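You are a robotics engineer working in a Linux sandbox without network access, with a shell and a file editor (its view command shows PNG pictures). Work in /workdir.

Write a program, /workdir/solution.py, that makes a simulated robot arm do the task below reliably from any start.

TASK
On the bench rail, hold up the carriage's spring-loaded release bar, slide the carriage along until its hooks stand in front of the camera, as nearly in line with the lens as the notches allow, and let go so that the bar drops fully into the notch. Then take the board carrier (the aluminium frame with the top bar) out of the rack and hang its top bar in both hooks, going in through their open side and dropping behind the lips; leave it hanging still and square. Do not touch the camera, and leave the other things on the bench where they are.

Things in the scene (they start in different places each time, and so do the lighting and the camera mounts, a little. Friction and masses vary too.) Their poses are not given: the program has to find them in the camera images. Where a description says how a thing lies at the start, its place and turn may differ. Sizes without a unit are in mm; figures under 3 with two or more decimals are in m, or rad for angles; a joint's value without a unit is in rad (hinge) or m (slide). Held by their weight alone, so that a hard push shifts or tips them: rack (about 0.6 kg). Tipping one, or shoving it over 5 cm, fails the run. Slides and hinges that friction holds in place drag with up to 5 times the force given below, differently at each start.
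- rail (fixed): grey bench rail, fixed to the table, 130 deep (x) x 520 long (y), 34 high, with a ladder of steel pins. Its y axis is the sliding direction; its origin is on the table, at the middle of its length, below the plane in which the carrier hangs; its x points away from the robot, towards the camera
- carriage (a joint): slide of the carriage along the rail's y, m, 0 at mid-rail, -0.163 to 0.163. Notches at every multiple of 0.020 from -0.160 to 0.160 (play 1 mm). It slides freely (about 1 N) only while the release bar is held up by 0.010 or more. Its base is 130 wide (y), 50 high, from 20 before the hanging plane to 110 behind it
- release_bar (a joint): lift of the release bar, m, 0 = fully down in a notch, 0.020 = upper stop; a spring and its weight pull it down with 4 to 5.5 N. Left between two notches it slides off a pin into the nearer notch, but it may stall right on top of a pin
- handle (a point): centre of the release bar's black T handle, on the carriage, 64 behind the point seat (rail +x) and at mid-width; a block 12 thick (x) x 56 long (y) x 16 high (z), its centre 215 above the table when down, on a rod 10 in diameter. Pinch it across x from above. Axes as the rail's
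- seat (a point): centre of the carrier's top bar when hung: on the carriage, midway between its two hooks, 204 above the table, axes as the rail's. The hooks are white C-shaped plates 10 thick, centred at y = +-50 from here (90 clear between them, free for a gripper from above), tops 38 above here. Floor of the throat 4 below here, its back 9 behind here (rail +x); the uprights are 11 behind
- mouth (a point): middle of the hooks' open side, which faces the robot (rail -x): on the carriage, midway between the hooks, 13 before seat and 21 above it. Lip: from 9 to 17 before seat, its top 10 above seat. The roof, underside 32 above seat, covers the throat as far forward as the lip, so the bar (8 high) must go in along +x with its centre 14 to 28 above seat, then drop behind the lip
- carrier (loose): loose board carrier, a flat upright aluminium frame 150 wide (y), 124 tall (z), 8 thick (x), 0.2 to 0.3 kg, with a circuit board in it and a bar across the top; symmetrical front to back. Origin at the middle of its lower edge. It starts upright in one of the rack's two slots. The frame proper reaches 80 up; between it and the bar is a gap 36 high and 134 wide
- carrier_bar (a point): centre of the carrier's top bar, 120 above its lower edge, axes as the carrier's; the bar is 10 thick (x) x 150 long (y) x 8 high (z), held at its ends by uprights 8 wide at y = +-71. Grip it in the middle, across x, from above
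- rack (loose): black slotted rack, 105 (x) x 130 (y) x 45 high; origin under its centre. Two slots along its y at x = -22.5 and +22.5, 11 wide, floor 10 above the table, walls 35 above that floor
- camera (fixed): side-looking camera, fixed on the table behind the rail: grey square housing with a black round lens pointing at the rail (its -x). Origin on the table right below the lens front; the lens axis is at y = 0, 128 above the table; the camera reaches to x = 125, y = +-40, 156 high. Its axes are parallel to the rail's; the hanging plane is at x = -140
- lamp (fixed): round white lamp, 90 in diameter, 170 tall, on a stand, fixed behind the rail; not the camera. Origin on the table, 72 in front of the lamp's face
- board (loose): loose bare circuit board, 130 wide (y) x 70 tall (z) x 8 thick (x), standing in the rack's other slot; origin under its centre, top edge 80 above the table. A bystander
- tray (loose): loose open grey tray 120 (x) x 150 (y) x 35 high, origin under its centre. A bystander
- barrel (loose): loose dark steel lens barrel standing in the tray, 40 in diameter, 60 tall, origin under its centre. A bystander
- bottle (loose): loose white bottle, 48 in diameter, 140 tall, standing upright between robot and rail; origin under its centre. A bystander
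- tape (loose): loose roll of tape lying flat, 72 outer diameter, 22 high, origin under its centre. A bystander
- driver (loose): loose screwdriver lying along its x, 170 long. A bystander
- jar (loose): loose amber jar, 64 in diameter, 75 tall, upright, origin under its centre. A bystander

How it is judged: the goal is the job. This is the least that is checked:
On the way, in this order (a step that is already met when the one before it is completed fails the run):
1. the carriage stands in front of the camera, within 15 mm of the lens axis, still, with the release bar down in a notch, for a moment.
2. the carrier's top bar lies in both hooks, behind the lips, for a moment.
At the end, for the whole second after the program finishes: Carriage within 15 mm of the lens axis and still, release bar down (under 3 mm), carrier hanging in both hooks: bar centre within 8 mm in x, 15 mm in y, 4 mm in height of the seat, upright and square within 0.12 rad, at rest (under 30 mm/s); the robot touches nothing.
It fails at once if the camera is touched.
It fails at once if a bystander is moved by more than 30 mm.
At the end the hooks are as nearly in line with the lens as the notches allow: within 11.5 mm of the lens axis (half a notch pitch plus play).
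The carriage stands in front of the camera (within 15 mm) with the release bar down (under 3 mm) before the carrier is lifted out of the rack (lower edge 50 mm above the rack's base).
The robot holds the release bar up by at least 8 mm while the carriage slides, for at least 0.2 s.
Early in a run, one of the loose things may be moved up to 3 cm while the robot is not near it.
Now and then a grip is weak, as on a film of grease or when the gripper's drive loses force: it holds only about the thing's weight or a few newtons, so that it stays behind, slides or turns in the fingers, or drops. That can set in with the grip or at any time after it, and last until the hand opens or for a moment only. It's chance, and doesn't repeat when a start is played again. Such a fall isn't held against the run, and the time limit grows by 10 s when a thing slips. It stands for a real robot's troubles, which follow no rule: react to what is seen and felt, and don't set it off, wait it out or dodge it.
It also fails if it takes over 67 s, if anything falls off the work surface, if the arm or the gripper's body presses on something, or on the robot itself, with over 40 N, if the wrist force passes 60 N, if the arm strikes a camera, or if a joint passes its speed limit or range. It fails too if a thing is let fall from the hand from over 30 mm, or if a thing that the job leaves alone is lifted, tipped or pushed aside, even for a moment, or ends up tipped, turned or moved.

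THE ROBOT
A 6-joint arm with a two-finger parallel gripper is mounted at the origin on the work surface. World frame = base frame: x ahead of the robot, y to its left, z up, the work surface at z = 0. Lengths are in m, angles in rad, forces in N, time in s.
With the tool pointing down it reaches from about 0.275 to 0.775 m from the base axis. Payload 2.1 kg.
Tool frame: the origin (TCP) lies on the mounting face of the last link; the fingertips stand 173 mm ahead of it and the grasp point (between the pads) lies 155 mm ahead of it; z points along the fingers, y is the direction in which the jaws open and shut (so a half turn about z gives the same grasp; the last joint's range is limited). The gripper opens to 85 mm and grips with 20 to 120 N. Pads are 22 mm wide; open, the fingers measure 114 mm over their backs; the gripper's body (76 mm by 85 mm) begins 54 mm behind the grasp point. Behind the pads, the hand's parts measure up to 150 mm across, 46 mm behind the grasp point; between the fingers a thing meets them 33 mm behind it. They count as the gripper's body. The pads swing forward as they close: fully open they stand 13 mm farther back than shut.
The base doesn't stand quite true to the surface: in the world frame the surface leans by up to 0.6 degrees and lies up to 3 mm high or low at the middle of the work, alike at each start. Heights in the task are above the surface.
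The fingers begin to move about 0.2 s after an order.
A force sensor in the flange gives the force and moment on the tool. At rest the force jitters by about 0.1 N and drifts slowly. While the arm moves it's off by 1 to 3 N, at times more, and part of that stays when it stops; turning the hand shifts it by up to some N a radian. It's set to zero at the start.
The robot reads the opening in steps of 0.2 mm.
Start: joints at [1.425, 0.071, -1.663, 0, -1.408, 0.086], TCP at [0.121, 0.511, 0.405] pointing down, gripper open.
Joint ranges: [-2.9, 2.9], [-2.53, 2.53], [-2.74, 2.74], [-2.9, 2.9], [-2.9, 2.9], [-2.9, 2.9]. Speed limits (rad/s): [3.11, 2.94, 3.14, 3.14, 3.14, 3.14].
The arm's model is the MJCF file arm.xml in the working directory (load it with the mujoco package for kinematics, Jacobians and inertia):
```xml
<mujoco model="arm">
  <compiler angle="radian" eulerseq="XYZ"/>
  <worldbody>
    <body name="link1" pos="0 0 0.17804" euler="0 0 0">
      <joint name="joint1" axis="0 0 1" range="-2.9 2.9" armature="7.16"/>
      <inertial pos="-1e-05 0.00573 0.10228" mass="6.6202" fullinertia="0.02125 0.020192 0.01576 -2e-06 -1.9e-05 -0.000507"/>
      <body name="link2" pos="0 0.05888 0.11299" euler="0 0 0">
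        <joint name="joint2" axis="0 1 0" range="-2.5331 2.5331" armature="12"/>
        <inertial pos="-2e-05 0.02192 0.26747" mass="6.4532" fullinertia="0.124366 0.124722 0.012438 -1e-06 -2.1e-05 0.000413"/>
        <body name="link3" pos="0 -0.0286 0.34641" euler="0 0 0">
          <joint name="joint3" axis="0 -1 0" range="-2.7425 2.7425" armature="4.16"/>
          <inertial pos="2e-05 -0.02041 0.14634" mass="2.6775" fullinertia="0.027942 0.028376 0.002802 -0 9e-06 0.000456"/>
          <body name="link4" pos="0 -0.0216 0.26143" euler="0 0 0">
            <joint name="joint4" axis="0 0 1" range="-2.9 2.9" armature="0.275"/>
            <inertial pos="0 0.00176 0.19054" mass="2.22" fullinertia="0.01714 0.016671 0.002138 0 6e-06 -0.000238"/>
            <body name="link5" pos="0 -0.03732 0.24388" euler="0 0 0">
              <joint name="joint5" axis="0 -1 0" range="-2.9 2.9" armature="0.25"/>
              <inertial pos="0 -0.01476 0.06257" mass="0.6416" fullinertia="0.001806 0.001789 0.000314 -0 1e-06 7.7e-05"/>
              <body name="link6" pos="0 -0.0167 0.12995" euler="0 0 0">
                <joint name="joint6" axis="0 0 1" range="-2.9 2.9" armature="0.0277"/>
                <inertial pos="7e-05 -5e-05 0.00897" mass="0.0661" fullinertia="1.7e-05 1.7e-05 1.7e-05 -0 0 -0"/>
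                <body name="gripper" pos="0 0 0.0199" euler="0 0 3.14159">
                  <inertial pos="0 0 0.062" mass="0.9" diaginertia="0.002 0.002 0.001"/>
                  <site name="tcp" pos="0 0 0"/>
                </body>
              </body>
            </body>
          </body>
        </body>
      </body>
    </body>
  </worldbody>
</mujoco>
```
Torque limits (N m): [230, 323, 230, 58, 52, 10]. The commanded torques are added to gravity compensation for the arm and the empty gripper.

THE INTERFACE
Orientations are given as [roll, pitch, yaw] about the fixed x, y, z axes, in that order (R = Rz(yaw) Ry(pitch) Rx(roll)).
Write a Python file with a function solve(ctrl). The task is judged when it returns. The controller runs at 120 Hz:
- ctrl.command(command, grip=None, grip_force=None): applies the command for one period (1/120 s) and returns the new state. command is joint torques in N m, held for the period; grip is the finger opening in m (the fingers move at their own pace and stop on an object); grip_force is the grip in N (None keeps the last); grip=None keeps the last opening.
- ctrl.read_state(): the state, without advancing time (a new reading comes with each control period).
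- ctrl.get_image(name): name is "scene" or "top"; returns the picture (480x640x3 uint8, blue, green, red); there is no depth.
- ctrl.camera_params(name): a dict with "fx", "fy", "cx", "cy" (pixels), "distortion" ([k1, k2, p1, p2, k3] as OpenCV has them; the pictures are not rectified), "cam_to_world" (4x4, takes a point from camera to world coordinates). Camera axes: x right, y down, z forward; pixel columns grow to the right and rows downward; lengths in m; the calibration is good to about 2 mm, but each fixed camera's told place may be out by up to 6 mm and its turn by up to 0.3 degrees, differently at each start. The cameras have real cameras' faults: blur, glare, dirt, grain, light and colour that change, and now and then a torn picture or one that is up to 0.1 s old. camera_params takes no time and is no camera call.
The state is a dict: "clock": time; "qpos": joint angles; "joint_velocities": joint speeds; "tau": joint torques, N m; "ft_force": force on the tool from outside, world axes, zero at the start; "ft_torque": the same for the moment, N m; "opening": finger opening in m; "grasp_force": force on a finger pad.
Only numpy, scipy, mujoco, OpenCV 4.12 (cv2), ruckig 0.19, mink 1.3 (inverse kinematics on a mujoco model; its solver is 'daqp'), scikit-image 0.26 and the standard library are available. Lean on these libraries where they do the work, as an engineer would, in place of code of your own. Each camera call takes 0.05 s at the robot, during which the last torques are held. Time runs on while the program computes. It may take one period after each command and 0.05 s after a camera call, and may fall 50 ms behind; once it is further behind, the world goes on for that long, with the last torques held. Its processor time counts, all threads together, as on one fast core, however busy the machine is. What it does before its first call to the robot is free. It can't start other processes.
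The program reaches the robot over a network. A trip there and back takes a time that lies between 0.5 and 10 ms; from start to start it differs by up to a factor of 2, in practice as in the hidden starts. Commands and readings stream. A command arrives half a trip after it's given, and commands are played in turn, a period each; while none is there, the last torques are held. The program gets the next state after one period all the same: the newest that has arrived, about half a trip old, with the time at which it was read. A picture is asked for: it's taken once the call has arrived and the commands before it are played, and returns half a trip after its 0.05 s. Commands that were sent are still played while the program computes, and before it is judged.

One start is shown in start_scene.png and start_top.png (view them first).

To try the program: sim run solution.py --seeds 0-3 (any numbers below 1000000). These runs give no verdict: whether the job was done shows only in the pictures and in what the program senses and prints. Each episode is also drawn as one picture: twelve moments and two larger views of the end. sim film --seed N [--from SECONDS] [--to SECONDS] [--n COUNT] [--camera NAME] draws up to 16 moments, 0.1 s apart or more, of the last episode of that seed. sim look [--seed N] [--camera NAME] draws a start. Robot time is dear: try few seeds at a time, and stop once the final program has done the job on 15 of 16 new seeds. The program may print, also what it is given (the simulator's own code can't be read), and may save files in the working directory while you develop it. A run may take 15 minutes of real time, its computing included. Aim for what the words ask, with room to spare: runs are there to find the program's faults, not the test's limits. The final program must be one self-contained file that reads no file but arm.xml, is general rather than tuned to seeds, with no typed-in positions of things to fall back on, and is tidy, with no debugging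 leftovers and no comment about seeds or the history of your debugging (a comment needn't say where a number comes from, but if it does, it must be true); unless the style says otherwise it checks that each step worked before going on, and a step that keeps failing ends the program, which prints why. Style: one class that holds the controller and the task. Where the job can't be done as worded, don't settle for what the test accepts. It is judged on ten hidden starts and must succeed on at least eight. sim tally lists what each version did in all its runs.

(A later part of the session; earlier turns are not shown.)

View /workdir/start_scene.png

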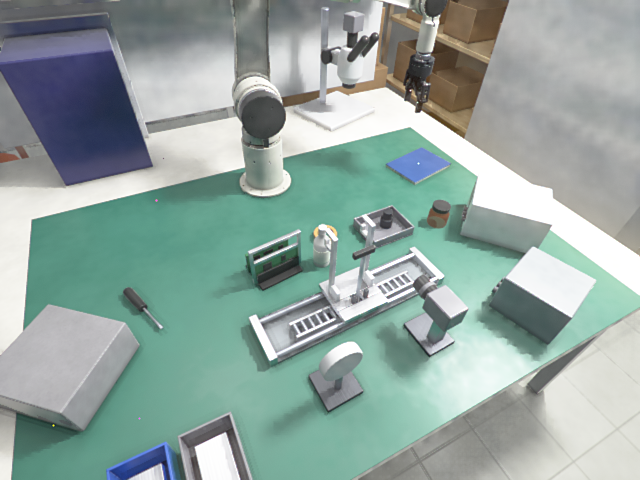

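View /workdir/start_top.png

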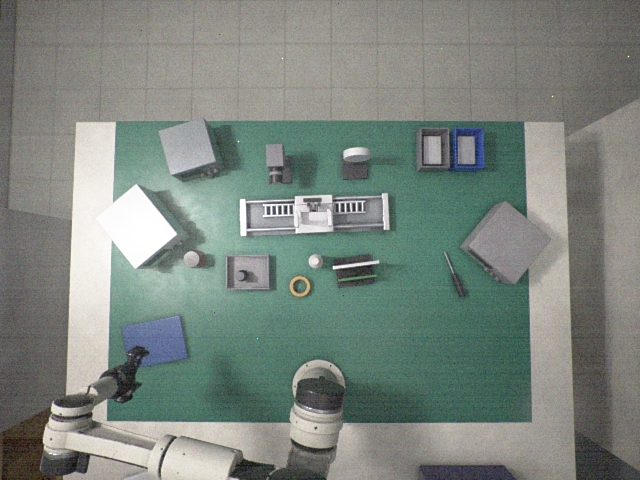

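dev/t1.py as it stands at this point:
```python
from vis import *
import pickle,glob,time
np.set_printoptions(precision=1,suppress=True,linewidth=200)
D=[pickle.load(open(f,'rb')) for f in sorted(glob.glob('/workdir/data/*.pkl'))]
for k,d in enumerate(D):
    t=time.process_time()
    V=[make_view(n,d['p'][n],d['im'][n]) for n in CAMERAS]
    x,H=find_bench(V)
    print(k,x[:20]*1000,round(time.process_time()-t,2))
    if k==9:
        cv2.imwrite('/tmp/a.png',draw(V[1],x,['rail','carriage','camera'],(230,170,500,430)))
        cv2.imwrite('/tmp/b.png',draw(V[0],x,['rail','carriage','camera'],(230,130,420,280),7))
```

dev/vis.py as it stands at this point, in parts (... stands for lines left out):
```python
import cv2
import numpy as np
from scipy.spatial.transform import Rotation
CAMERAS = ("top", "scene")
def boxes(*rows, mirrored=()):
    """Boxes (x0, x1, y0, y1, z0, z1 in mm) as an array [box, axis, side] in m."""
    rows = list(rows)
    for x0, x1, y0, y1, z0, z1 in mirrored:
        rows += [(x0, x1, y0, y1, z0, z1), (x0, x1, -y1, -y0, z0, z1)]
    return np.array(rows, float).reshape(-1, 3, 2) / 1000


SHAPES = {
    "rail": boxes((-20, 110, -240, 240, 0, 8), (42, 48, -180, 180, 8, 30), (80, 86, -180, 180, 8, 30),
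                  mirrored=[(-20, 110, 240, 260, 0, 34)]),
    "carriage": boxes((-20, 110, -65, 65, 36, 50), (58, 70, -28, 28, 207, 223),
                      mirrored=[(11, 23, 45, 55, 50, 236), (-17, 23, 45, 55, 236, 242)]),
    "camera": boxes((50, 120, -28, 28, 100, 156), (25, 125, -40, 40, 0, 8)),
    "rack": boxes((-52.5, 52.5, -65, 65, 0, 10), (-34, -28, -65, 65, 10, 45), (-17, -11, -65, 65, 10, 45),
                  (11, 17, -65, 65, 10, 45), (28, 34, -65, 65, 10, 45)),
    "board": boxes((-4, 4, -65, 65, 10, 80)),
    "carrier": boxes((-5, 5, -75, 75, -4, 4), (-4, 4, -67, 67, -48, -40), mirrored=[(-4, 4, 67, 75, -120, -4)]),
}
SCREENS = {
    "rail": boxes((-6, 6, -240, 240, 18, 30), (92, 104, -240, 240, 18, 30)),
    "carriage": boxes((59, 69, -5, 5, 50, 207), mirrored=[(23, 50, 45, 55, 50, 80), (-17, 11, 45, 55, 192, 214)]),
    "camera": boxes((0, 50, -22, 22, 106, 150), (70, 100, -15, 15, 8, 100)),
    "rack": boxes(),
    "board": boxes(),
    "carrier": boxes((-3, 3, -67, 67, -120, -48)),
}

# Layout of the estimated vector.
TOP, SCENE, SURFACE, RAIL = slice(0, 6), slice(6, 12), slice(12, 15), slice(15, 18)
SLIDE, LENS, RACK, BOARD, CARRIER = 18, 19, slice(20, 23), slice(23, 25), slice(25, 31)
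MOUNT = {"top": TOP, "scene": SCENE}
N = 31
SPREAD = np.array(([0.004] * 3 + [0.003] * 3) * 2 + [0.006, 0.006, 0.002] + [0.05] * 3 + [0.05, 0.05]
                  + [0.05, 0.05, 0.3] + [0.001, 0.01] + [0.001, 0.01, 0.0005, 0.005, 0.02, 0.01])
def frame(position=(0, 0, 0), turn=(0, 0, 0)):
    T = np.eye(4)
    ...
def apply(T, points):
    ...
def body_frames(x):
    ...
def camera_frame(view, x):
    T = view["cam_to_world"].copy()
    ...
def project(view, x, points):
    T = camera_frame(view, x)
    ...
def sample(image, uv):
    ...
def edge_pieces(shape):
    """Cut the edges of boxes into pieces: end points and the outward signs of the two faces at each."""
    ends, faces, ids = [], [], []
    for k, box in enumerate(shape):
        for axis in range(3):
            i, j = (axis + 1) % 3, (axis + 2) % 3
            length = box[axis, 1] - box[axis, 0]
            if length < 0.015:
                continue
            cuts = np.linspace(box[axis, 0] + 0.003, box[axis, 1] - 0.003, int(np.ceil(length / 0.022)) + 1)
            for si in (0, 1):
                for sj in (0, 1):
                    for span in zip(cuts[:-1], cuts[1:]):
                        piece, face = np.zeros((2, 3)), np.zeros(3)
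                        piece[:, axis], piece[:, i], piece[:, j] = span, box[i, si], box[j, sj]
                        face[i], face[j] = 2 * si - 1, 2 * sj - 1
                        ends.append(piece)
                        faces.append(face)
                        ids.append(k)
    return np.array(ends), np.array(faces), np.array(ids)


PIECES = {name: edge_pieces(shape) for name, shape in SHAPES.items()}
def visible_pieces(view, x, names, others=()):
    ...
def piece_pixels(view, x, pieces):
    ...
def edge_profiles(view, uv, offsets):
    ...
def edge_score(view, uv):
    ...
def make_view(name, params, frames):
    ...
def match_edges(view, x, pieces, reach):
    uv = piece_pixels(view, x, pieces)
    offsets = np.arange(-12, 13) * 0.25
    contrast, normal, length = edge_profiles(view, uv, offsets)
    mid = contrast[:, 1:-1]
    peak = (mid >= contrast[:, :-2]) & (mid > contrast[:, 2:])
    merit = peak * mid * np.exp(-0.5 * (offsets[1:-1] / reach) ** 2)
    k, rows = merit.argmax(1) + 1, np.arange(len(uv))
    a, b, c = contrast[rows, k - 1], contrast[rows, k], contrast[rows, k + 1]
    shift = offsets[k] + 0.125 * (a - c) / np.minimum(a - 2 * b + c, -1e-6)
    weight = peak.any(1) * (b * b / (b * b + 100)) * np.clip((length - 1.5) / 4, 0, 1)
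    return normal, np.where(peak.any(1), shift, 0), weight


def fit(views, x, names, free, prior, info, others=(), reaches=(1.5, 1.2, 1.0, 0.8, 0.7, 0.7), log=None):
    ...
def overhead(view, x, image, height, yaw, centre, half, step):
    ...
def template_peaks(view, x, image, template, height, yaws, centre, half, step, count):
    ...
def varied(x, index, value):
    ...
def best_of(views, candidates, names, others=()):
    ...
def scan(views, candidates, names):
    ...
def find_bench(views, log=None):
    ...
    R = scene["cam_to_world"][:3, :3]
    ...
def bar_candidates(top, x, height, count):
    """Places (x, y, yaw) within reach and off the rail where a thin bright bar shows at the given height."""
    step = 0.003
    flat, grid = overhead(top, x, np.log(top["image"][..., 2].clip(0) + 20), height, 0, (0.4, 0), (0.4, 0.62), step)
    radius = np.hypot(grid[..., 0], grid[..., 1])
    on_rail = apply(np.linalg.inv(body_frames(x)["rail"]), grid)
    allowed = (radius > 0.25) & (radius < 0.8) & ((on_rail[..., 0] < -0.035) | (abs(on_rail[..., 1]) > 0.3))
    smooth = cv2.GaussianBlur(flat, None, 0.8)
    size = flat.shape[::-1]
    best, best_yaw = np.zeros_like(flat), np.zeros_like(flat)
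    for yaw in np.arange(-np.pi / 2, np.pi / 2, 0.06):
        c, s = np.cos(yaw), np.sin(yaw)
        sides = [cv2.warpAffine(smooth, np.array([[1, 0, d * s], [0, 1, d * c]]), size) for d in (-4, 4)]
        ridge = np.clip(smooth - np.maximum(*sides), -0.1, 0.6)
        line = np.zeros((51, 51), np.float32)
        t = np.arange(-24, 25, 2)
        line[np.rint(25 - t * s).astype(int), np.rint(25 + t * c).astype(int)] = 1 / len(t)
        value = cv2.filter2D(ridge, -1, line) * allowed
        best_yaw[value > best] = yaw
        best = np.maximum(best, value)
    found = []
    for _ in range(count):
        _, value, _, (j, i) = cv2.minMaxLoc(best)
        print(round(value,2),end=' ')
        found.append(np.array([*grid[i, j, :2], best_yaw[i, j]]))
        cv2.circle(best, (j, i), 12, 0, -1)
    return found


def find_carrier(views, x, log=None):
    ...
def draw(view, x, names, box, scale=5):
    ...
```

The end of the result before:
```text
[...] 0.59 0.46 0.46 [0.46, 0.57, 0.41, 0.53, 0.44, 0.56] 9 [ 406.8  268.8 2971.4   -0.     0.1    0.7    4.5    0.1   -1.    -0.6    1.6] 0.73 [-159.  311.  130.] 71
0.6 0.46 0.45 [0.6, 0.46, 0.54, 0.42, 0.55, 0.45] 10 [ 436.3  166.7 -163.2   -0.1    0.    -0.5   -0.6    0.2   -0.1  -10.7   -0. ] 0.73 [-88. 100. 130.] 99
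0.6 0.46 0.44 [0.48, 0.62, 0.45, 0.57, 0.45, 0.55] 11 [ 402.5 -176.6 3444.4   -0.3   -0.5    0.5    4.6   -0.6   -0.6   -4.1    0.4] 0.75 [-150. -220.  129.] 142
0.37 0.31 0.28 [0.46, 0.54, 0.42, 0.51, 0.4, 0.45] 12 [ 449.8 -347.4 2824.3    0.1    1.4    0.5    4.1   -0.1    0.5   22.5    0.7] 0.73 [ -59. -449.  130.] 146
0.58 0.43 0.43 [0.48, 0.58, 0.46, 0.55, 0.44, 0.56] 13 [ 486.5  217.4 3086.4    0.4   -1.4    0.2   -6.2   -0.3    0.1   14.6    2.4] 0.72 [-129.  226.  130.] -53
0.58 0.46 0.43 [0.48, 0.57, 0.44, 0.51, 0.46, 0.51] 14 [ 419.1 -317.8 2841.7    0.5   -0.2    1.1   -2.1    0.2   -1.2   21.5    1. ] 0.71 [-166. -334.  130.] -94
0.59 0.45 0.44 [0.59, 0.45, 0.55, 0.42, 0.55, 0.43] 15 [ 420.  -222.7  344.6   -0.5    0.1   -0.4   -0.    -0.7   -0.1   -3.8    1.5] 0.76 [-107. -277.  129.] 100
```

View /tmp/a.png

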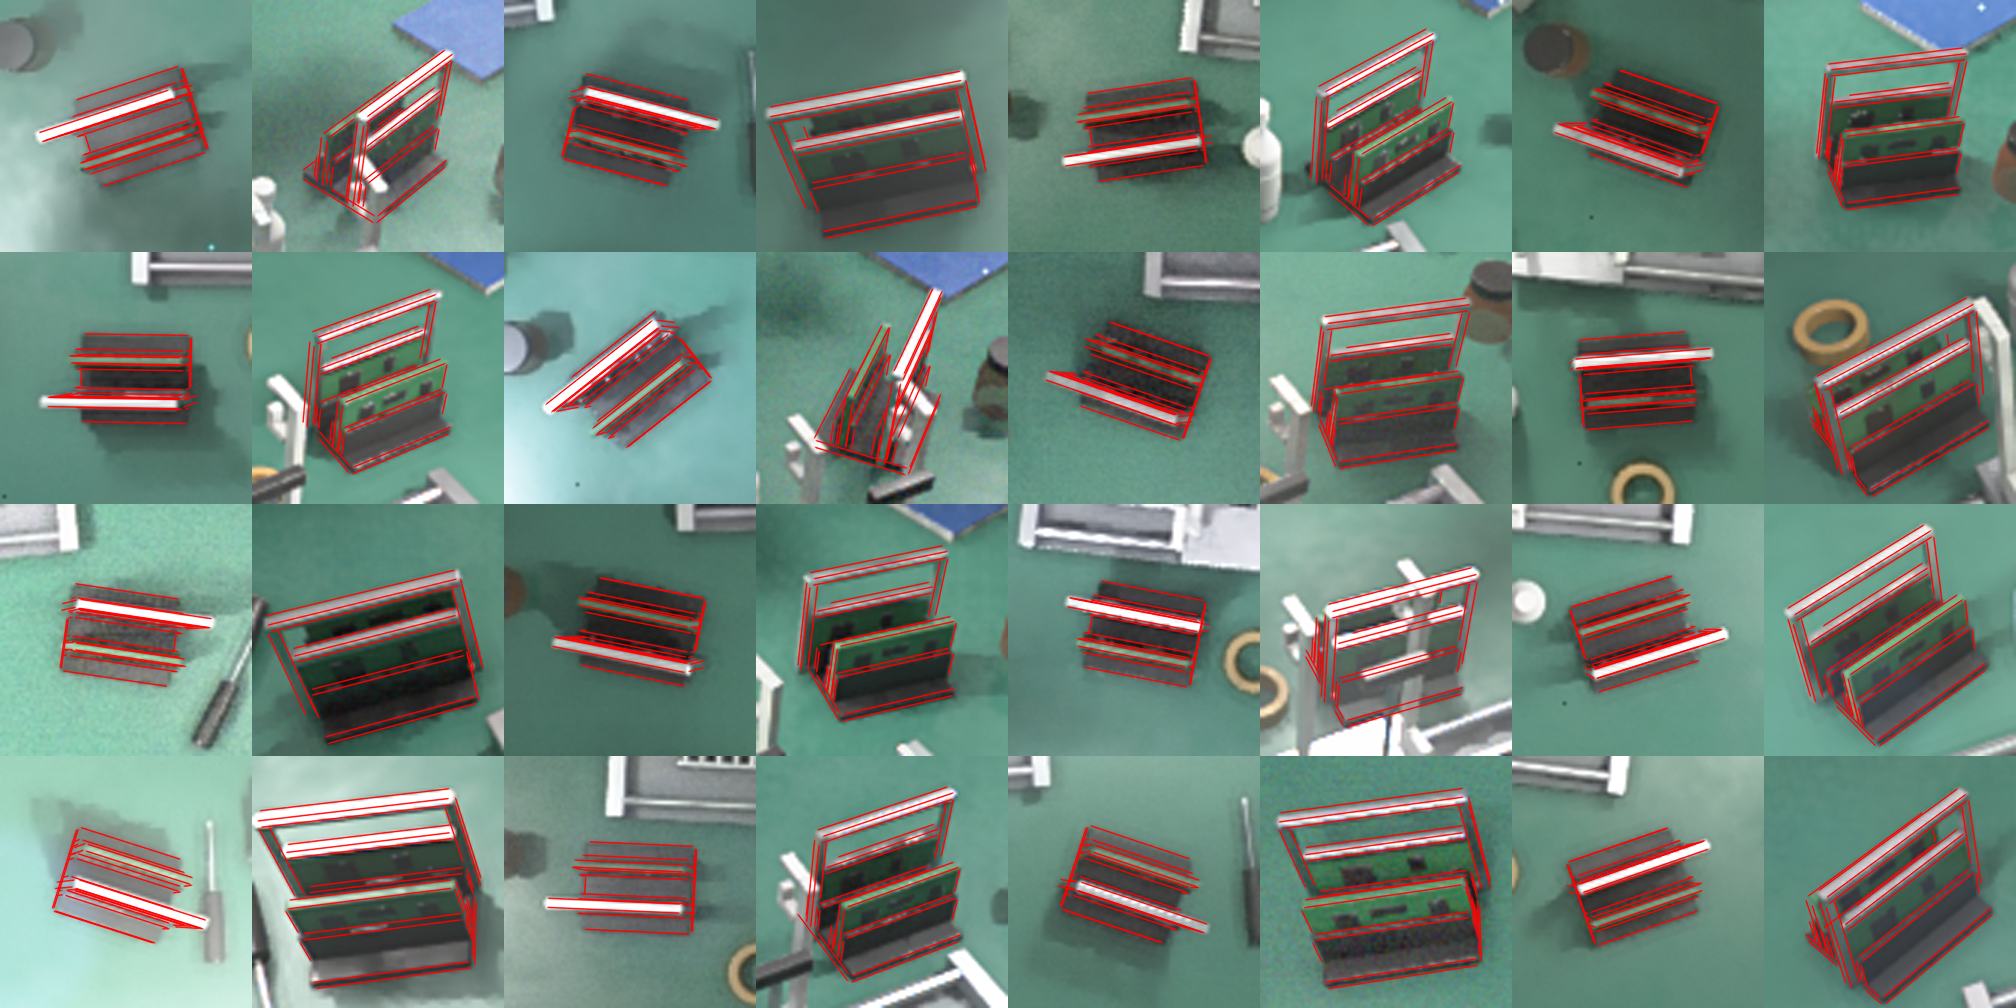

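```bash
cd /workdir/dev; sed -i 's/cv2.circle(best, (j, i), 12, 0, -1)/cv2.circle(best, (j, i), 30, 0, -1)/; /print(round(value,2)/d; /print(\[round(best_of/d' vis.py
cat > cal.py <<'E'
import vis
from vis import *
import pickle,glob,time
np.set_printoptions(precision=1,suppress=True,linewidth=200,legacy='1.25')
D=[pickle.load(open(f,'rb')) for f in sorted(glob.glob('/workdir/data/*.pkl'))]
VV=[[make_view(n,d['p'][n],d['im'][n]) for n in CAMERAS] for d in D]
X=pickle.load(open('X.pkl','rb'))
info=np.diag(SPREAD**-2.0)
names=list(SHAPES)
# per box face / per edge residual statistics
from collections import defaultdict
st=defaultdict(list)
for V,x in zip(VV,X):
    log=[];pr=x.copy();pr[:15]=0;pr[23:]=0
    x,H=fit(V,x,names,[slice(0,N)],pr,info,log=log,reaches=(1,1,1,1))
    for view,seen,normal,shift,w,J in log:
        F=body_frames(x);i=0
        c0=piece_pixels(view,x,seen).mean(1)
        for n,ks in seen.items():
            for k in ks:
                e,f,b=PIECES[n][0][k],PIECES[n][1][k],PIECES[n][2][k]
                out=(project(view,x,apply(F[n],e+f*.001)).mean(0)-c0[i])@normal[i]
                st[(n,b,tuple(f.astype(int)),view['name'])].append((shift[i]*np.sign(out),w[i],abs(out)));i+=1
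for k in sorted(st):
    a=np.array(st[k])
    if a[:,1].sum()>16*.7:
        m=np.average(a[:,0],weights=a[:,1]);print(k,'w %.1f mean %.2f sd %.2f gain %.2f'%(a[:,1].sum()/16,m,np.sqrt(np.average((a[:,0]-m)**2,weights=a[:,1])),a[:,2].mean()))
E
OMP_NUM_THREADS=1 python cal.py | grep -E "^\('(rail|carriage|camera)"
```

```text
('camera', 0, (-1, -1, 0), 'scene') w 3.9 mean -0.07 sd 0.33 gain 0.65
('camera', 0, (-1, 0, 1), 'scene') w 7.5 mean 0.01 sd 0.17 gain 0.64
('camera', 0, (-1, 0, 1), 'top') w 4.2 mean 0.46 sd 0.26 gain 0.23
('camera', 0, (0, -1, -1), 'scene') w 5.1 mean -0.30 sd 0.35 gain 0.60
('camera', 0, (0, -1, -1), 'top') w 3.0 mean -0.02 sd 0.43 gain 0.32
('camera', 0, (0, -1, 1), 'scene') w 8.4 mean -0.01 sd 0.31 gain 0.23
('camera', 0, (0, -1, 1), 'top') w 6.3 mean -0.12 sd 0.35 gain 0.30
('camera', 0, (0, 1, -1), 'top') w 2.2 mean -0.29 sd 0.27 gain 0.31
('camera', 0, (0, 1, 1), 'scene') w 4.6 mean -0.54 sd 0.36 gain 0.64
('camera', 0, (0, 1, 1), 'top') w 5.3 mean -0.25 sd 0.38 gain 0.33
('camera', 0, (1, -1, 0), 'scene') w 1.2 mean 0.27 sd 0.68 gain 0.13
('camera', 0, (1, 0, -1), 'scene') w 1.7 mean 0.95 sd 0.27 gain 0.63
('camera', 0, (1, 0, 1), 'scene') w 3.0 mean 0.55 sd 0.54 gain 0.29
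('camera', 0, (1, 0, 1), 'top') w 5.1 mean 0.27 sd 0.20 gain 0.39
('camera', 0, (1, 1, 0), 'scene') w 3.2 mean 0.18 sd 0.46 gain 0.69
('camera', 1, (-1, 0, -1), 'top') w 1.4 mean 0.29 sd 0.30 gain 0.33
('camera', 1, (-1, 0, 1), 'scene') w 4.3 mean 0.15 sd 0.23 gain 0.55
('camera', 1, (0, -1, -1), 'scene') w 8.9 mean -0.02 sd 0.38 gain 0.54
('camera', 1, (0, -1, -1), 'top') w 3.1 mean 0.24 sd 0.39 gain 0.30
('camera', 1, (0, -1, 1), 'scene') w 6.5 mean -0.25 sd 0.52 gain 0.25
('camera', 1, (0, -1, 1), 'top') w 4.3 mean 0.22 sd 0.58 gain 0.27
('camera', 1, (0, 1, -1), 'top') w 2.0 mean -0.03 sd 0.43 gain 0.28
('camera', 1, (0, 1, 1), 'scene') w 1.6 mean 0.08 sd 0.50 gain 0.56
('camera', 1, (0, 1, 1), 'top') w 3.9 mean 0.03 sd 0.38 gain 0.28
('camera', 1, (1, 0, -1), 'scene') w 8.3 mean -0.09 sd 0.23 gain 0.58
('camera', 1, (1, 0, 1), 'scene') w 3.2 mean 0.09 sd 0.87 gain 0.30
('carriage', 0, (-1, 0, -1), 'top') w 15.5 mean 0.02 sd 0.15 gain 0.31
('carriage', 0, (-1, 0, 1), 'scene') w 8.1 mean -0.11 sd 0.29 gain 0.52
('carriage', 0, (-1, 0, 1), 'top') w 12.5 mean 0.31 sd 0.15 gain 0.27
('carriage', 0, (0, -1, -1), 'scene') w 5.4 mean -0.51 sd 0.56 gain 0.49
('carriage', 0, (0, -1, -1), 'top') w 5.6 mean -0.11 sd 0.15 gain 0.29
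('carriage', 0, (0, -1, 1), 'scene') w 8.4 mean 0.36 sd 0.38 gain 0.25
('carriage', 0, (0, -1, 1), 'top') w 12.9 mean -0.04 sd 0.21 gain 0.29
('carriage', 0, (0, 1, -1), 'top') w 0.9 mean 0.08 sd 0.18 gain 0.28
('carriage', 0, (0, 1, 1), 'scene') w 6.3 mean -0.08 sd 0.32 gain 0.52
('carriage', 0, (0, 1, 1), 'top') w 6.8 mean -0.23 sd 0.25 gain 0.31
('carriage', 0, (1, 0, -1), 'scene') w 1.9 mean -0.39 sd 1.34 gain 0.55
('carriage', 0, (1, 0, 1), 'scene') w 11.9 mean 0.15 sd 0.20 gain 0.17
('carriage', 0, (1, 0, 1), 'top') w 12.4 mean -0.30 sd 0.16 gain 0.33
('carriage', 1, (-1, -1, 0), 'scene') w 0.7 mean -0.16 sd 0.32 gain 0.62
('carriage', 1, (-1, 0, -1), 'top') w 3.7 mean -0.37 sd 0.49 gain 0.37
('carriage', 1, (-1, 0, 1), 'scene') w 5.1 mean -0.17 sd 0.37 gain 0.63
('carriage', 1, (-1, 0, 1), 'top') w 5.7 mean 0.04 sd 0.36 gain 0.28
('carriage', 1, (1, 0, -1), 'scene') w 3.6 mean -0.63 sd 0.24 gain 0.63
('carriage', 1, (1, 0, 1), 'scene') w 6.5 mean -0.00 sd 0.26 gain 0.09
('carriage', 1, (1, 0, 1), 'top') w 5.5 mean -0.36 sd 0.20 gain 0.38
('carriage', 2, (-1, -1, 0), 'scene') w 7.1 mean 0.07 sd 0.37 gain 0.57
('carriage', 2, (1, -1, 0), 'scene') w 6.9 mean -0.20 sd 0.44 gain 0.10
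('carriage', 2, (1, 1, 0), 'scene') w 8.3 mean 0.16 sd 0.25 gain 0.57
('carriage', 3, (-1, -1, 0), 'scene') w 15.2 mean 0.05 sd 0.32 gain 0.56
('carriage', 3, (1, -1, 0), 'scene') w 10.8 mean -0.07 sd 0.45 gain 0.17
('carriage', 3, (1, 1, 0), 'scene') w 13.3 mean 0.01 sd 0.26 gain 0.57
('carriage', 4, (0, -1, -1), 'scene') w 3.5 mean -0.34 sd 0.31 gain 0.60
('carriage', 4, (0, -1, -1), 'top') w 3.1 mean 0.00 sd 0.32 gain 0.36
('carriage', 4, (0, -1, 1), 'scene') w 1.9 mean 0.73 sd 0.36 gain 0.14
('carriage', 4, (0, -1, 1), 'top') w 3.3 mean 0.14 sd 0.30 gain 0.31
('carriage', 4, (0, 1, 1), 'scene') w 5.1 mean 0.04 sd 0.15 gain 0.60
('carriage', 4, (0, 1, 1), 'top') w 4.5 mean 0.17 sd 0.23 gain 0.36
('carriage', 5, (0, -1, -1), 'scene') w 3.6 mean -0.27 sd 0.34 gain 0.59
('carriage', 5, (0, -1, -1), 'top') w 1.3 mean 0.05 sd 0.27 gain 0.34
('carriage', 5, (0, -1, 1), 'scene') w 2.3 mean 0.65 sd 0.30 gain 0.22
('carriage', 5, (0, -1, 1), 'top') w 3.3 mean 0.23 sd 0.33 gain 0.34
('carriage', 5, (0, 1, -1), 'top') w 2.1 mean 0.05 sd 0.40 gain 0.35
('carriage', 5, (0, 1, 1), 'scene') w 4.9 mean -0.06 sd 0.20 gain 0.59
('carriage', 5, (0, 1, 1), 'top') w 3.7 mean 0.07 sd 0.31 gain 0.33
('rail', 0, (-1, 0, -1), 'top') w 41.9 mean -0.21 sd 0.27 gain 0.30
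('rail', 0, (-1, 0, 1), 'scene') w 10.6 mean -0.34 sd 0.54 gain 0.51
('rail', 0, (-1, 0, 1), 'top') w 45.1 mean -0.08 sd 0.28 gain 0.26
('rail', 0, (1, 0, -1), 'scene') w 18.7 mean -0.02 sd 0.60 gain 0.54
('rail', 0, (1, 0, 1), 'scene') w 29.8 mean 0.02 sd 0.31 gain 0.18
('rail', 0, (1, 0, 1), 'top') w 11.8 mean -0.86 sd 0.30 gain 0.32
('rail', 1, (-1, 0, 1), 'scene') w 13.3 mean 0.38 sd 0.39 gain 0.53
('rail', 1, (-1, 0, 1), 'top') w 24.9 mean 0.00 sd 0.12 gain 0.25
('rail', 1, (1, -1, 0), 'scene') w 1.0 mean 0.17 sd 0.25 gain 0.27
('rail', 1, (1, 0, 1), 'scene') w 20.9 mean -0.10 sd 0.23 gain 0.13
('rail', 1, (1, 0, 1), 'top') w 19.1 mean 0.36 sd 0.12 gain 0.32
('rail', 2, (-1, 0, 1), 'scene') w 12.0 mean 0.46 sd 0.26 gain 0.54
('rail', 2, (-1, 0, 1), 'top') w 25.8 mean 0.09 sd 0.10 gain 0.24
('rail', 2, (1, 0, 1), 'scene') w 19.3 mean -0.06 sd 0.18 gain 0.16
('rail', 2, (1, 0, 1), 'top') w 22.1 mean 0.28 sd 0.09 gain 0.32
('rail', 3, (-1, 0, -1), 'top') w 1.0 mean -0.43 sd 0.14 gain 0.30
('rail', 3, (-1, 0, 1), 'scene') w 1.4 mean -0.07 sd 0.32 gain 0.48
('rail', 3, (-1, 0, 1), 'top') w 1.4 mean 0.21 sd 0.17 gain 0.26
('rail', 3, (0, -1, 1), 'scene') w 10.5 mean 0.22 sd 0.36 gain 0.08
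('rail', 3, (0, -1, 1), 'top') w 14.6 mean -0.13 sd 0.18 gain 0.23
('rail', 3, (0, 1, 1), 'scene') w 15.0 mean 0.01 sd 0.18 gain 0.50
('rail', 3, (0, 1, 1), 'top') w 15.5 mean 0.04 sd 0.15 gain 0.34
('rail', 3, (1, -1, 0), 'scene') w 0.8 mean 0.00 sd 0.44 gain 0.09
('rail', 3, (1, 0, 1), 'scene') w 1.7 mean 0.15 sd 0.15 gain 0.16
('rail', 3, (1, 0, 1), 'top') w 1.2 mean -0.28 sd 0.22 gain 0.33
('rail', 3, (1, 1, 0), 'scene') w 1.1 mean -0.05 sd 0.50 gain 0.53
('rail', 4, (-1, -1, 0), 'scene') w 1.0 mean -0.36 sd 0.38 gain 0.46
('rail', 4, (-1, 0, -1), 'top') w 0.8 mean -0.57 sd 0.16 gain 0.30
('rail', 4, (-1, 0, 1), 'scene') w 1.8 mean -0.25 sd 0.34 gain 0.56
('rail', 4, (-1, 0, 1), 'top') w 1.6 mean 0.16 sd 0.09 gain 0.26
('rail', 4, (0, -1, -1), 'scene') w 5.8 mean -0.41 sd 0.50 gain 0.46
('rail', 4, (0, -1, 1), 'scene') w 14.3 mean 0.08 sd 0.21 gain 0.40
('rail', 4, (0, -1, 1), 'top') w 15.4 mean -0.04 sd 0.16 gain 0.33
('rail', 4, (0, 1, 1), 'scene') w 12.9 mean -0.14 sd 0.28 gain 0.47
('rail', 4, (0, 1, 1), 'top') w 15.0 mean 0.02 sd 0.19 gain 0.24
('rail', 4, (1, -1, 0), 'scene') w 0.7 mean 0.04 sd 0.48 gain 0.37
('rail', 4, (1, 0, -1), 'scene') w 1.4 mean 0.22 sd 0.30 gain 0.58
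('rail', 4, (1, 0, 1), 'scene') w 2.3 mean 0.18 sd 0.18 gain 0.19
('rail', 4, (1, 0, 1), 'top') w 1.3 mean -0.25 sd 0.19 gain 0.33
('rail', 4, (1, 1, 0), 'scene') w 0.8 mean -0.36 sd 0.32 gain 0.51
```

```bash
cd /workdir/dev; sed -i 's/if length < 0.015:/if length < 0.0095:/; s/box\[axis, 0\] + 0.003, box\[axis, 1\] - 0.003/box[axis, 0] + margin, box[axis, 1] - margin/; s/^            cuts = np.linspace/            margin = min(0.003, 0.15 * length)\n&/; s/np.clip((length - 1.5) \/ 4, 0, 1)/np.clip((length - 1) \/ 4, 0, 1)/' vis.py
cat > cal2.py <<'E'
import vis
from vis import *
import pickle,glob,time
np.set_printoptions(precision=1,suppress=True,linewidth=200,legacy='1.25')
D=[pickle.load(open(f,'rb')) for f in sorted(glob.glob('/workdir/data/*.pkl'))]
VV=[[make_view(n,d['p'][n],d['im'][n]) for n in CAMERAS] for d in D]
X=pickle.load(open('X.pkl','rb'))
info=np.diag(SPREAD**-2.0)
names=list(SHAPES)
# free dims: list of (body, [(box,axis,side,sign)])
def ysym(b,*bs): return [(k,1,s,2*s-1) for k in bs for s in (0,1)]
P=[('rail',[(0,2,1,1)]),('rail',[(0,0,0,1)]),('rail',[(0,0,1,1)]),('rail',[(1,2,1,1),(2,2,1,1)]),('rail',[(1,0,0,1)]),('rail',[(1,0,1,1)]),('rail',[(2,0,0,1)]),('rail',[(2,0,1,1)]),
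('rail',[(3,1,0,1),(4,1,1,-1)]),('carriage',[(0,2,0,1)]),('carriage',[(2,0,1,1),(3,0,1,1),(4,0,1,1),(5,0,1,1)]),
('camera',[(0,0,0,1)]),('camera',[(0,0,1,1)]),('camera',[(0,1,0,-1),(0,1,1,1)]),('camera',[(0,2,0,1)]),('camera',[(0,2,1,1)]),('camera',[(1,0,0,1)]),('camera',[(1,0,1,1)]),('camera',[(1,2,1,1)]),
('rack',[(0,2,1,1)]),('rack',[(1,0,0,-1),(4,0,1,1)]),('rack',[(2,0,1,-1),(3,0,0,1)]),('carrier',[(1,2,0,1)]),('carrier',[(1,2,1,1)])]
for it in range(6):
  A=np.eye(len(P))/.003**2;B=np.zeros(len(P))
  for q,(V,x) in enumerate(zip(VV,X)):
    log=[];pr=x.copy();pr[:15]=0;pr[23:]=0
    x,H=fit(V,x,names,[slice(0,N)],pr,info,log=log,reaches=(1,1,1));X[q]=x
    Hxd=np.zeros((N,len(P)))
    for view,seen,normal,shift,w,J in log:
        c0=piece_pixels(view,x,seen).mean(1);Jd=[]
        for n,ch in P:
            old=PIECES[n];e=old[0].copy()
            for b,ax,sd,sg in ch: e[(old[2]==b)&(old[1][:,ax]==2*sd-1),:,ax]+=sg*1e-4
            PIECES[n]=(e,)+old[1:]
            Jd.append(((piece_pixels(view,x,seen).mean(1)-c0)*normal).sum(1)/1e-4);PIECES[n]=old
        Jd=np.array(Jd).T
        A+=Jd.T@(w[:,None]*Jd);B+=Jd.T@(w*shift);Hxd+=J.T@(w[:,None]*Jd)
    A-=Hxd.T@np.linalg.solve(H,Hxd)
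  d=np.linalg.solve(A,B)
  for (n,ch),v in zip(P,d):
    for b,ax,sd,sg in ch: SHAPES[n][b,ax,sd]+=sg*v
  for n in SHAPES: PIECES[n]=edge_pieces(SHAPES[n])
  print(d*1000)
for n in SHAPES: print(n,SHAPES[n].reshape(-1,6)*1000)
X=np.array(X);print(X.mean(0)*1000);print(X.std(0)*1000)
E
OMP_NUM_THREADS=1 python cal2.py
```

```text
[-0.8  1.1 -0.8  2.9  0.3  1.3 -0.1  1.2  0.   3.7  0.5 -0.5  1.2 -0.7  0.2 -1.  -0.2 -0.2  1.1 -0.1 -0.5  0.4  2.7 -0.8]
[-1.7  0.2 -0.8  0.5  0.4 -0.   0.4  0.1  0.   4.3  0.4 -0.1  0.5 -0.2 -0.1 -0.6  0.2 -0.2  1.1 -0.2 -0.4  0.4  1.6 -0.7]
[-1.2  0.1 -0.7  0.1  0.1 -0.   0.1  0.  -0.   3.3  0.3  0.   0.2 -0.1  0.1 -0.1  0.5 -0.3  1.5 -0.  -0.5  0.5  1.2  0. ]
[-1.4  0.  -0.6 -0.2  0.   0.   0.1  0.   0.   0.9  0.2  0.1  0.2 -0.  -0.1 -0.2  0.5  0.1  0.8  0.  -0.4  0.5  0.4  0.1]
[-1.6  0.1 -0.8  0.1  0.1  0.   0.1  0.  -0.   0.4  0.1  0.   0.  -0.   0.1  0.   0.3 -0.   0.4  0.2 -0.4  0.5  0.1  0.1]
[-0.8  0.  -0.4  0.   0.   0.   0.   0.  -0.   0.1  0.   0.   0.  -0.   0.  -0.   0.1  0.   0.1 -0.  -0.3  0.5  0.1  0.1]
rail [[ -18.4  105.8 -240.   240.     0.     0.5]
 [  42.9   49.3 -180.   180.     8.    33.5]
 [  80.6   87.3 -180.   180.     8.    33.5]
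 [ -20.   110.   240.1  260.     0.    34. ]
 [ -20.   110.  -260.  -240.1    0.    34. ]]
carriage [[-20.  110.  -65.   65.   48.7  50. ]
 [ 58.   70.  -28.   28.  207.  223. ]
 [ 11.   24.5  45.   55.   50.  236. ]
 [ 11.   24.5 -55.  -45.   50.  236. ]
 [-17.   24.5  45.   55.  236.  242. ]
 [-17.   24.5 -55.  -45.  236.  242. ]]
camera [[ 49.6 122.3 -27.   27.  100.3 154.3]
 [ 26.3 124.3 -40.   40.    0.   13.1]]
rack [[-52.5  52.5 -65.   65.    0.    9.9]
 [-31.6 -28.  -65.   65.   10.   45. ]
 [-17.  -13.8 -65.   65.   10.   45. ]
 [ 13.8  17.  -65.   65.   10.   45. ]
 [ 28.   31.6 -65.   65.   10.   45. ]]
board [[ -4.   4. -65.  65.  10.  80.]]
carrier [[  -5.     5.   -75.    75.    -4.     4. ]
 [  -4.     4.   -67.    67.   -41.9  -41.2]
 [  -4.     4.    67.    75.  -120.    -4. ]
 [  -4.     4.   -75.   -67.  -120.    -4. ]]
[  -0.2    0.2    1.9    0.1    0.8    0.5    0.2   -0.2    1.9    0.2    0.3   -0.5    0.6   -2.1   -0.9  539.9   20.1  -35.2   -0.1   22.7  409.3   33.1 1755.8    0.    -0.4    0.2    0.6   -0.1
   -0.3   -2.6    1.2]
[   1.5    1.4    1.7    1.2    1.5    1.3    1.5    1.4    2.6    1.4    1.     1.2    2.4    1.6    0.5   23.2   50.    76.6    0.7  103.2   37.8  256.3 1471.2    0.4    2.3    0.4    3.4    0.2
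    0.7    8.3    2.4]
```

```bash
cd /workdir/dev; python - <<'E'
s=open('vis.py').read()
a=s.index('SHAPES = {');b=s.index('# Layout')
s=s[:a]+'''SHAPES = {
    "rail": boxes((43, 49, -180, 180, 34, 34), (81, 87, -180, 180, 34, 34), mirrored=[(-20, 110, 240, 260, 0, 34)]),
    "carriage": boxes((-20, 110, -65, 65, 50, 50), (58, 70, -28, 28, 207, 223),
                      mirrored=[(11, 24, 45, 55, 50, 236), (-17, 24, 45, 55, 236, 242)]),
    "camera": boxes((50, 122, -27, 27, 101, 155), (25, 125, -40, 40, 0, 10)),
    "rack": boxes((-52.5, 52.5, -65, 65, 0, 10), (-33, -28, -65, 65, 10, 45), (-17, -12, -65, 65, 10, 45),
                  (12, 17, -65, 65, 10, 45), (28, 33, -65, 65, 10, 45)),
    "board": boxes((-4, 4, -65, 65, 10, 80)),
    "carrier": boxes((-5, 5, -75, 75, -4, 4), (-4, 4, -67, 67, -46, -40), mirrored=[(-4, 4, 67, 75, -120, -4)]),
}
SCREENS = {
    "rail": boxes((-6, 6, -240, 240, 0, 30), (92, 104, -240, 240, 0, 30)),
    "carriage": boxes((-20, 110, -65, 65, 36, 50), (59, 69, -5, 5, 50, 207),
                      mirrored=[(24, 50, 45, 55, 50, 80), (-17, 11, 45, 55, 192, 214)]),
    "camera": boxes((0, 50, -22, 22, 106, 150), (70, 100, -15, 15, 10, 101)),
    "rack": boxes(),
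    "board": boxes(),
    "carrier": boxes((-3, 3, -67, 67, -120, -46)),
}

'''+s[b:]
s=s.replace('''            for si in (0, 1):
                for sj in (0, 1):
''','''            for si in range(int(box[i, 0] == box[i, 1]), 2):
                for sj in range(int(box[j, 0] == box[j, 1]), 2):
''')
open('vis.py','w').write(s)
E
cat > t3.py <<'E'
from vis import *
import pickle,glob,time
np.set_printoptions(precision=1,suppress=True,linewidth=200,legacy='1.25')
D=[pickle.load(open(f,'rb')) for f in sorted(glob.glob('/workdir/data/*.pkl'))]
info=np.diag(SPREAD**-2.0);R=[];X=[]
for k,d in enumerate(D):
    V=[make_view(n,d['p'][n],d['im'][n]) for n in CAMERAS]
    x,H=find_bench(V);C=np.linalg.inv(H)
    x2,s=find_carrier(V,x);pr=x2.copy();pr[:15]=0;pr[23:]=0
    x2,H2=fit(V,x2,list(SHAPES),[slice(0,N)],pr,info)
    r=[x[LENS],x2[LENS]-x[LENS],x[SLIDE]]
    for v in V:
        y,_=fit([v],x,['rail','carriage','camera'],[slice(0,20)],pr,info)
        r+=[y[LENS]-x[LENS],y[SLIDE]]
    R.append(r+[C[LENS,LENS]**.5]);X.append(x2)
    print(k,np.array(R[-1])*1000,x2[12:15]*1000,x2[23:]*1000)
print(np.mean(R,0)*1000,np.std(R,0)*1000);pickle.dump(X,open('X.pkl','wb'))
print(np.mean(X,0)*1000)
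E
OMP_NUM_THREADS=1 python t3.py
```

```text
0 [109.   -0.1  -1.   -0.9  -1.3   1.7  -0.3   0.7] [0.3 0.8 0.4] [ 0.1  2.8 -0.2  1.5  0.1  0.1 -7.8  0.3]
1 [-106.6    0.2    0.7    0.9    0.7   -0.7    0.7    0.6] [ 4.2 -0.6 -1.6] [-0.3  2.8  0.4 -0.1 -0.2 -0.5 -5.1  5. ]
2 [-77.2  -0.4  -0.8  -1.2  -1.5   0.4  -0.4   0.7] [ 1.1 -3.8 -0.7] [-0.1  2.  -0.2  4.2 -0.5 -0.5 -3.6 -0.1]
3 [138.2   0.6   0.2  -1.    0.3   1.2   0.6   0.7] [ 2.6  0.3 -0.9] [ 0.1  2.3  0.4 -0.3 -0.1 -0.4 -6.   2.8]
4 [-106.3   -0.1   -0.4   -0.3   -0.7    0.5    0.     0.6] [-4.   0.4 -0.9] [ -0.4   1.6   0.2   0.6  -0.3   0.3 -13.4  -0.8]
5 [-110.6    0.     0.3   -0.4   -0.6    0.1    0.8    0.6] [ 1.7  1.  -1.2] [ 0.8 -0.5  0.8  1.9  0.1  0.  -4.  -0.2]
6 [-86.6   0.2   0.8   0.6   1.7  -0.6   0.5   0.6] [-0.7 -0.2 -0.5] [-0.2 -0.2  0.2 -4.9 -0.  -0.3 -9.  -4.8]
7 [131.8   0.1  -0.5  -1.7  -0.5   1.4   0.2   0.6] [ 0.8 -0.9 -1. ] [ 0.5  5.7 -0.   0.3 -0.1 -0.1  0.2 -0.5]
8 [63.   0.3 -0.3 -0.7 -0.8  1.   0.1  0.7] [ 2.4 -3.7 -0.7] [-0.4 -0.2 -0.2 -0.2 -0.1  0.7 -1.1  1.4]
9 [70.2  0.   0.  -1.5 -1.8  0.9  0.9  0.6] [ 1.  -2.9 -1.1] [ -0.5   0.9   0.3   8.   -0.3  -0.6 -12.9   2.7]
10 [98.1  0.  -0.6 -0.8 -0.9  0.8 -0.3  0.7] [ 0.5  0.1 -0.6] [-0.1  0.4 -0.2 -0.7  0.2 -0.3 -3.7  1.2]
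11 [142.    0.2   0.5  -0.8   0.3  -0.1   0.4   0.6] [ 1.7 -0.8 -1.9] [-0.2  0.3  0.5  6.  -0.2 -0.5 -5.8  2.2]
12 [145.7   0.    0.7  -1.3  -0.2   1.1   1.2   0.6] [-0.1  0.  -0.9] [-0.3  0.9  0.   3.6 -0.   0.1 17.6 -0.3]
13 [-53.8  -0.1   1.3  -0.3   1.1   0.2   1.4   0.6] [ 1.5 -3.2 -0.8] [ 0.3 -1.8  0.1 -5.8 -0.3  0.4  0.9  2.1]
14 [-94.3   0.6   0.4   0.9   0.8  -1.1  -0.3   0.6] [ 5.9 -0.  -0.9] [-0.1 -0.2 -0.1 -2.5 -0.4  0.6  0.8 -2.1]
15 [101.3  -0.2   0.6  -1.6   0.7   1.4   0.8   0.7] [ 2.  -0.5 -1. ] [ 0.7 -0.5 -0.1 -1.   0.1 -0.9  2.9  1.3]
[22.7  0.1  0.1 -0.6 -0.2  0.5  0.4  0.6] [103.2   0.3   0.6   0.8   1.    0.8   0.6   0. ]
[  -0.5    0.2    1.8    0.1    0.2    0.7    0.5   -0.2    1.8    0.     0.7   -0.7    1.3   -0.9   -0.9  540.    20.   -35.1    0.2   22.8  409.3   33.1 1755.7   -0.     1.     0.1    0.7   -0.1
   -0.1   -3.1    0.6]
```

```bash
cd /workdir/dev; python - <<'E'
s=open('vis.py').read()
s=s.replace('''    return normal, np.where(peak.any(1), shift, 0), weight
''','''    # Parallel edges less than about two pixels apart blur into one, so they count for less.
    apart = uv.mean(1) - uv.mean(1)[:, None]
    gap = abs((apart * normal[:, None]).sum(2))
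    beside = (abs(normal @ normal.T) > 0.95) & (np.linalg.norm(apart, axis=2) < 0.6 * length[:, None] + gap)
    doubt = (beside * gap / 2 * np.exp(-(gap / 2.2) ** 4)).max(1)
    return normal, np.where(peak.any(1), shift, 0), weight / (1 + (doubt / 0.25) ** 2)
''')
open('vis.py','w').write(s)
s=open('cal2.py').read()
a=s.index('P=[(');b=s.index('for it in')
s=s[:a]+'''P=[('rail',[(0,2,1,1),(1,2,1,1),(0,2,0,1),(1,2,0,1)]),('rail',[(0,0,0,1)]),('rail',[(0,0,1,1)]),('rail',[(1,0,0,1)]),('rail',[(1,0,1,1)]),
('rail',[(2,1,0,1),(3,1,1,-1)]),('carriage',[(2,0,1,1),(3,0,1,1),(4,0,1,1),(5,0,1,1)]),
('camera',[(0,0,0,1)]),('camera',[(0,0,1,1)]),('camera',[(0,1,0,-1),(0,1,1,1)]),('camera',[(0,2,0,1)]),('camera',[(0,2,1,1)]),('camera',[(1,0,0,1)]),('camera',[(1,0,1,1)]),('camera',[(1,1,0,-1),(1,1,1,1)]),('camera',[(1,2,1,1)]),
('rack',[(0,2,1,1)]),('rack',[(1,0,0,-1),(4,0,1,1)]),('rack',[(2,0,1,-1),(3,0,0,1)]),('carrier',[(1,2,0,1)]),('carrier',[(1,2,1,1)])]
'''+s[b:]
open('cal2.py','w').write(s)
E
OMP_NUM_THREADS=1 python t3.py;OMP_NUM_THREADS=1 python cal2.py
```

```text
0 [108.6   0.   -1.2  -0.4  -1.3   0.7  -0.9   0.8] [-0.7 -0.4  0.5] [ -0.2   2.7  -0.4   1.7   0.1   0.1 -15.3   0. ]
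1 [-107.1    0.4    0.5    1.4    0.4   -1.1    0.3    0.8] [ 3.6 -1.  -1.5] [-0.2  0.   0.  -0.3 -0.1 -0.2 -2.1  2.2]
2 [-77.9  -0.5  -0.9  -1.5  -1.3   0.5  -0.5   0.8] [ 0.2 -2.8 -0.6] [ 0.1  0.8 -0.1  2.5 -0.2 -0.1 -5.6  0. ]
3 [137.4   0.3  -0.3  -0.5   0.2   0.7  -0.1   0.9] [-1.  -0.2 -0.6] [ 0.2  0.3  0.2 -0.6  0.  -0.2  3.4  1.7]
4 [-106.2   -0.2   -0.    -0.8   -0.5    1.     0.7    0.8] [-5.1 -0.7 -0.5] [-0.1  1.8 -0.  -1.9 -0.1  0.1 -6.6 -0.3]
5 [-111.     0.     0.1    0.2   -0.6   -0.2    0.5    0.8] [ 0.7 -0.  -1. ] [ 0.4  0.6  0.1  2.5  0.   0.2 -3.6 -0.5]
6 [-86.6   0.2   0.7   0.6   1.3  -0.6   0.4   0.8] [-1.6 -1.1 -0.5] [ 0.1 -0.3  0.1 -5.1 -0.   0.   1.3 -2.8]
7 [131.5  -0.   -0.4  -1.6  -0.3   1.1  -0.    0.8] [ 0.8  0.4 -0.8] [ 0.1 -3.3 -0.   0.8 -0.  -0.3 -2.1 -1.1]
8 [62.5  0.2 -0.5 -0.4 -1.1  1.1  0.   0.8] [ 0.7 -4.7 -0.4] [ 0.  -0.4 -0.2 -0.3  0.   0.7  8.1  1.1]
9 [69.1  0.2 -0.4 -0.6 -1.6  0.8  0.2  0.8] [-1.2 -3.2 -1.1] [-0.   1.   0.1  8.2 -0.1 -0.2 -2.4  0.1]
10 [97.4  0.1 -0.8 -0.4 -0.8  0.4 -0.7  0.9] [-1.2 -1.6 -0.6] [-0.1 -0.5 -0.3 -0.9  0.2 -0.1 -9.5 -0.4]
11 [141.5   0.    0.3  -0.5   0.3  -0.4   0.1   0.8] [ 0.3 -1.9 -1.5] [ 0.3 -0.6  0.2  5.  -0.1 -0.4  4.1  0.2]
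12 [144.9  -0.3   0.6  -0.6  -0.1   1.1   1.1   0.8] [-2.4 -0.4 -0.5] [-0.4  0.6  0.4  3.6  0.2 -0.4  3.6  0.1]
13 [-54.7  -0.    0.7   0.5   0.5  -0.3   0.7   0.8] [-0.7 -3.4 -0.5] [ 0.  -1.3  0.  -5.2 -0.1  0.2 -1.8  1.6]
14 [-94.3   0.6   0.2   1.    0.4  -0.9  -0.4   0.8] [ 5.   0.5 -0.7] [-0.2  0.2 -0.1 -2.1 -0.1  0.6 -3.1 -3. ]
15 [101.2   0.    1.3  -1.5   0.8   1.2   1.6   0.8] [ 3.  -0.4 -0.6] [-0.2  2.7 -0.5 -1.1  0.  -0.4 -8.9  1.1]
[22.3  0.1 -0.  -0.3 -0.2  0.3  0.2  0.8] [103.1   0.2   0.6   0.8   0.8   0.7   0.6   0. ]
[  -0.3    0.2    1.6   -0.1   -0.     0.8    0.3   -0.2    1.2    0.3    0.7   -0.8    0.    -1.3   -0.7  540.4   19.9  -34.7    0.    22.3  410.2   32.8 1754.9   -0.     0.3   -0.     0.4   -0.
   -0.    -2.5    0. ]
[ 0.1 -0.4  0.6 -0.7  0.4 -0.1  0.3 -0.4  0.1 -0.   0.   0.  -0.  -0.3  0.1  0.3 -0.  -0.7  0.7  2.4 -0.3]
[-0.  -0.1  0.  -0.1  0.1 -0.   0.1 -0.1  0.  -0.   0.  -0.   0.  -0.3  0.1  0.2 -0.  -0.5  0.5  1.5 -0.2]
[ 0.  -0.   0.  -0.   0.  -0.   0.  -0.   0.  -0.   0.   0.   0.1 -0.2  0.1  0.3 -0.  -0.3  0.5  0.4 -0.3]
[ 0.  -0.   0.  -0.   0.  -0.   0.  -0.  -0.   0.   0.  -0.   0.1 -0.2  0.   0.4 -0.  -0.2  0.5  0.1 -0.1]
[ 0.   0.   0.   0.   0.   0.   0.   0.   0.  -0.   0.   0.   0.2 -0.2  0.   0.5 -0.1 -0.2  0.6 -0.  -0. ]
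[-0.   0.   0.  -0.   0.  -0.  -0.   0.  -0.   0.   0.   0.   0.2 -0.1 -0.   0.5 -0.  -0.1  0.5 -0.  -0. ]
rail [[  42.5   49.6 -180.   180.    34.1   34.1]
 [  80.2   87.5 -180.   180.    34.1   34.1]
 [ -20.   110.   239.9  260.     0.    34. ]
 [ -20.   110.  -260.  -239.9    0.    34. ]]
carriage [[-20.  110.  -65.   65.   50.   50. ]
 [ 58.   70.  -28.   28.  207.  223. ]
 [ 11.   24.5  45.   55.   50.  236. ]
 [ 11.   24.5 -55.  -45.   50.  236. ]
 [-17.   24.5  45.   55.  236.  242. ]
 [-17.   24.5 -55.  -45.  236.  242. ]]
camera [[ 49.5 122.1 -26.9  26.9 101.1 155.1]
 [ 25.7 123.8 -40.3  40.3   0.   12.1]]
rack [[-52.5  52.5 -65.   65.    0.    9.8]
 [-31.  -28.  -65.   65.   10.   45. ]
 [-17.  -15.2 -65.   65.   10.   45. ]
 [ 15.2  17.  -65.   65.   10.   45. ]
 [ 28.   31.  -65.   65.   10.   45. ]]
board [[ -4.   4. -65.  65.  10.  80.]]
carrier [[  -5.     5.   -75.    75.    -4.     4. ]
 [  -4.     4.   -67.    67.   -41.7  -40.9]
 [  -4.     4.    67.    75.  -120.    -4. ]
 [  -4.     4.   -75.   -67.  -120.    -4. ]]
[  -0.4    0.1    1.5   -0.    -0.1    0.8    0.4   -0.1    1.1    0.3    0.9   -0.8   -0.    -1.3   -0.7  540.5   19.9  -34.7   -0.1   22.3  410.3   33.  1754.4    0.1    0.3   -0.     0.4   -0.
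   -0.1   -2.1    0.2]
[   1.4    1.4    1.7    1.1    1.1    1.1    1.4    1.4    2.2    1.3    0.9    1.     2.3    1.5    0.5   23.1   49.9   76.3    0.7  103.2   37.5  256.  1470.8    0.2    1.5    0.3    3.7    0.1
    0.3    6.9    1.6]
```

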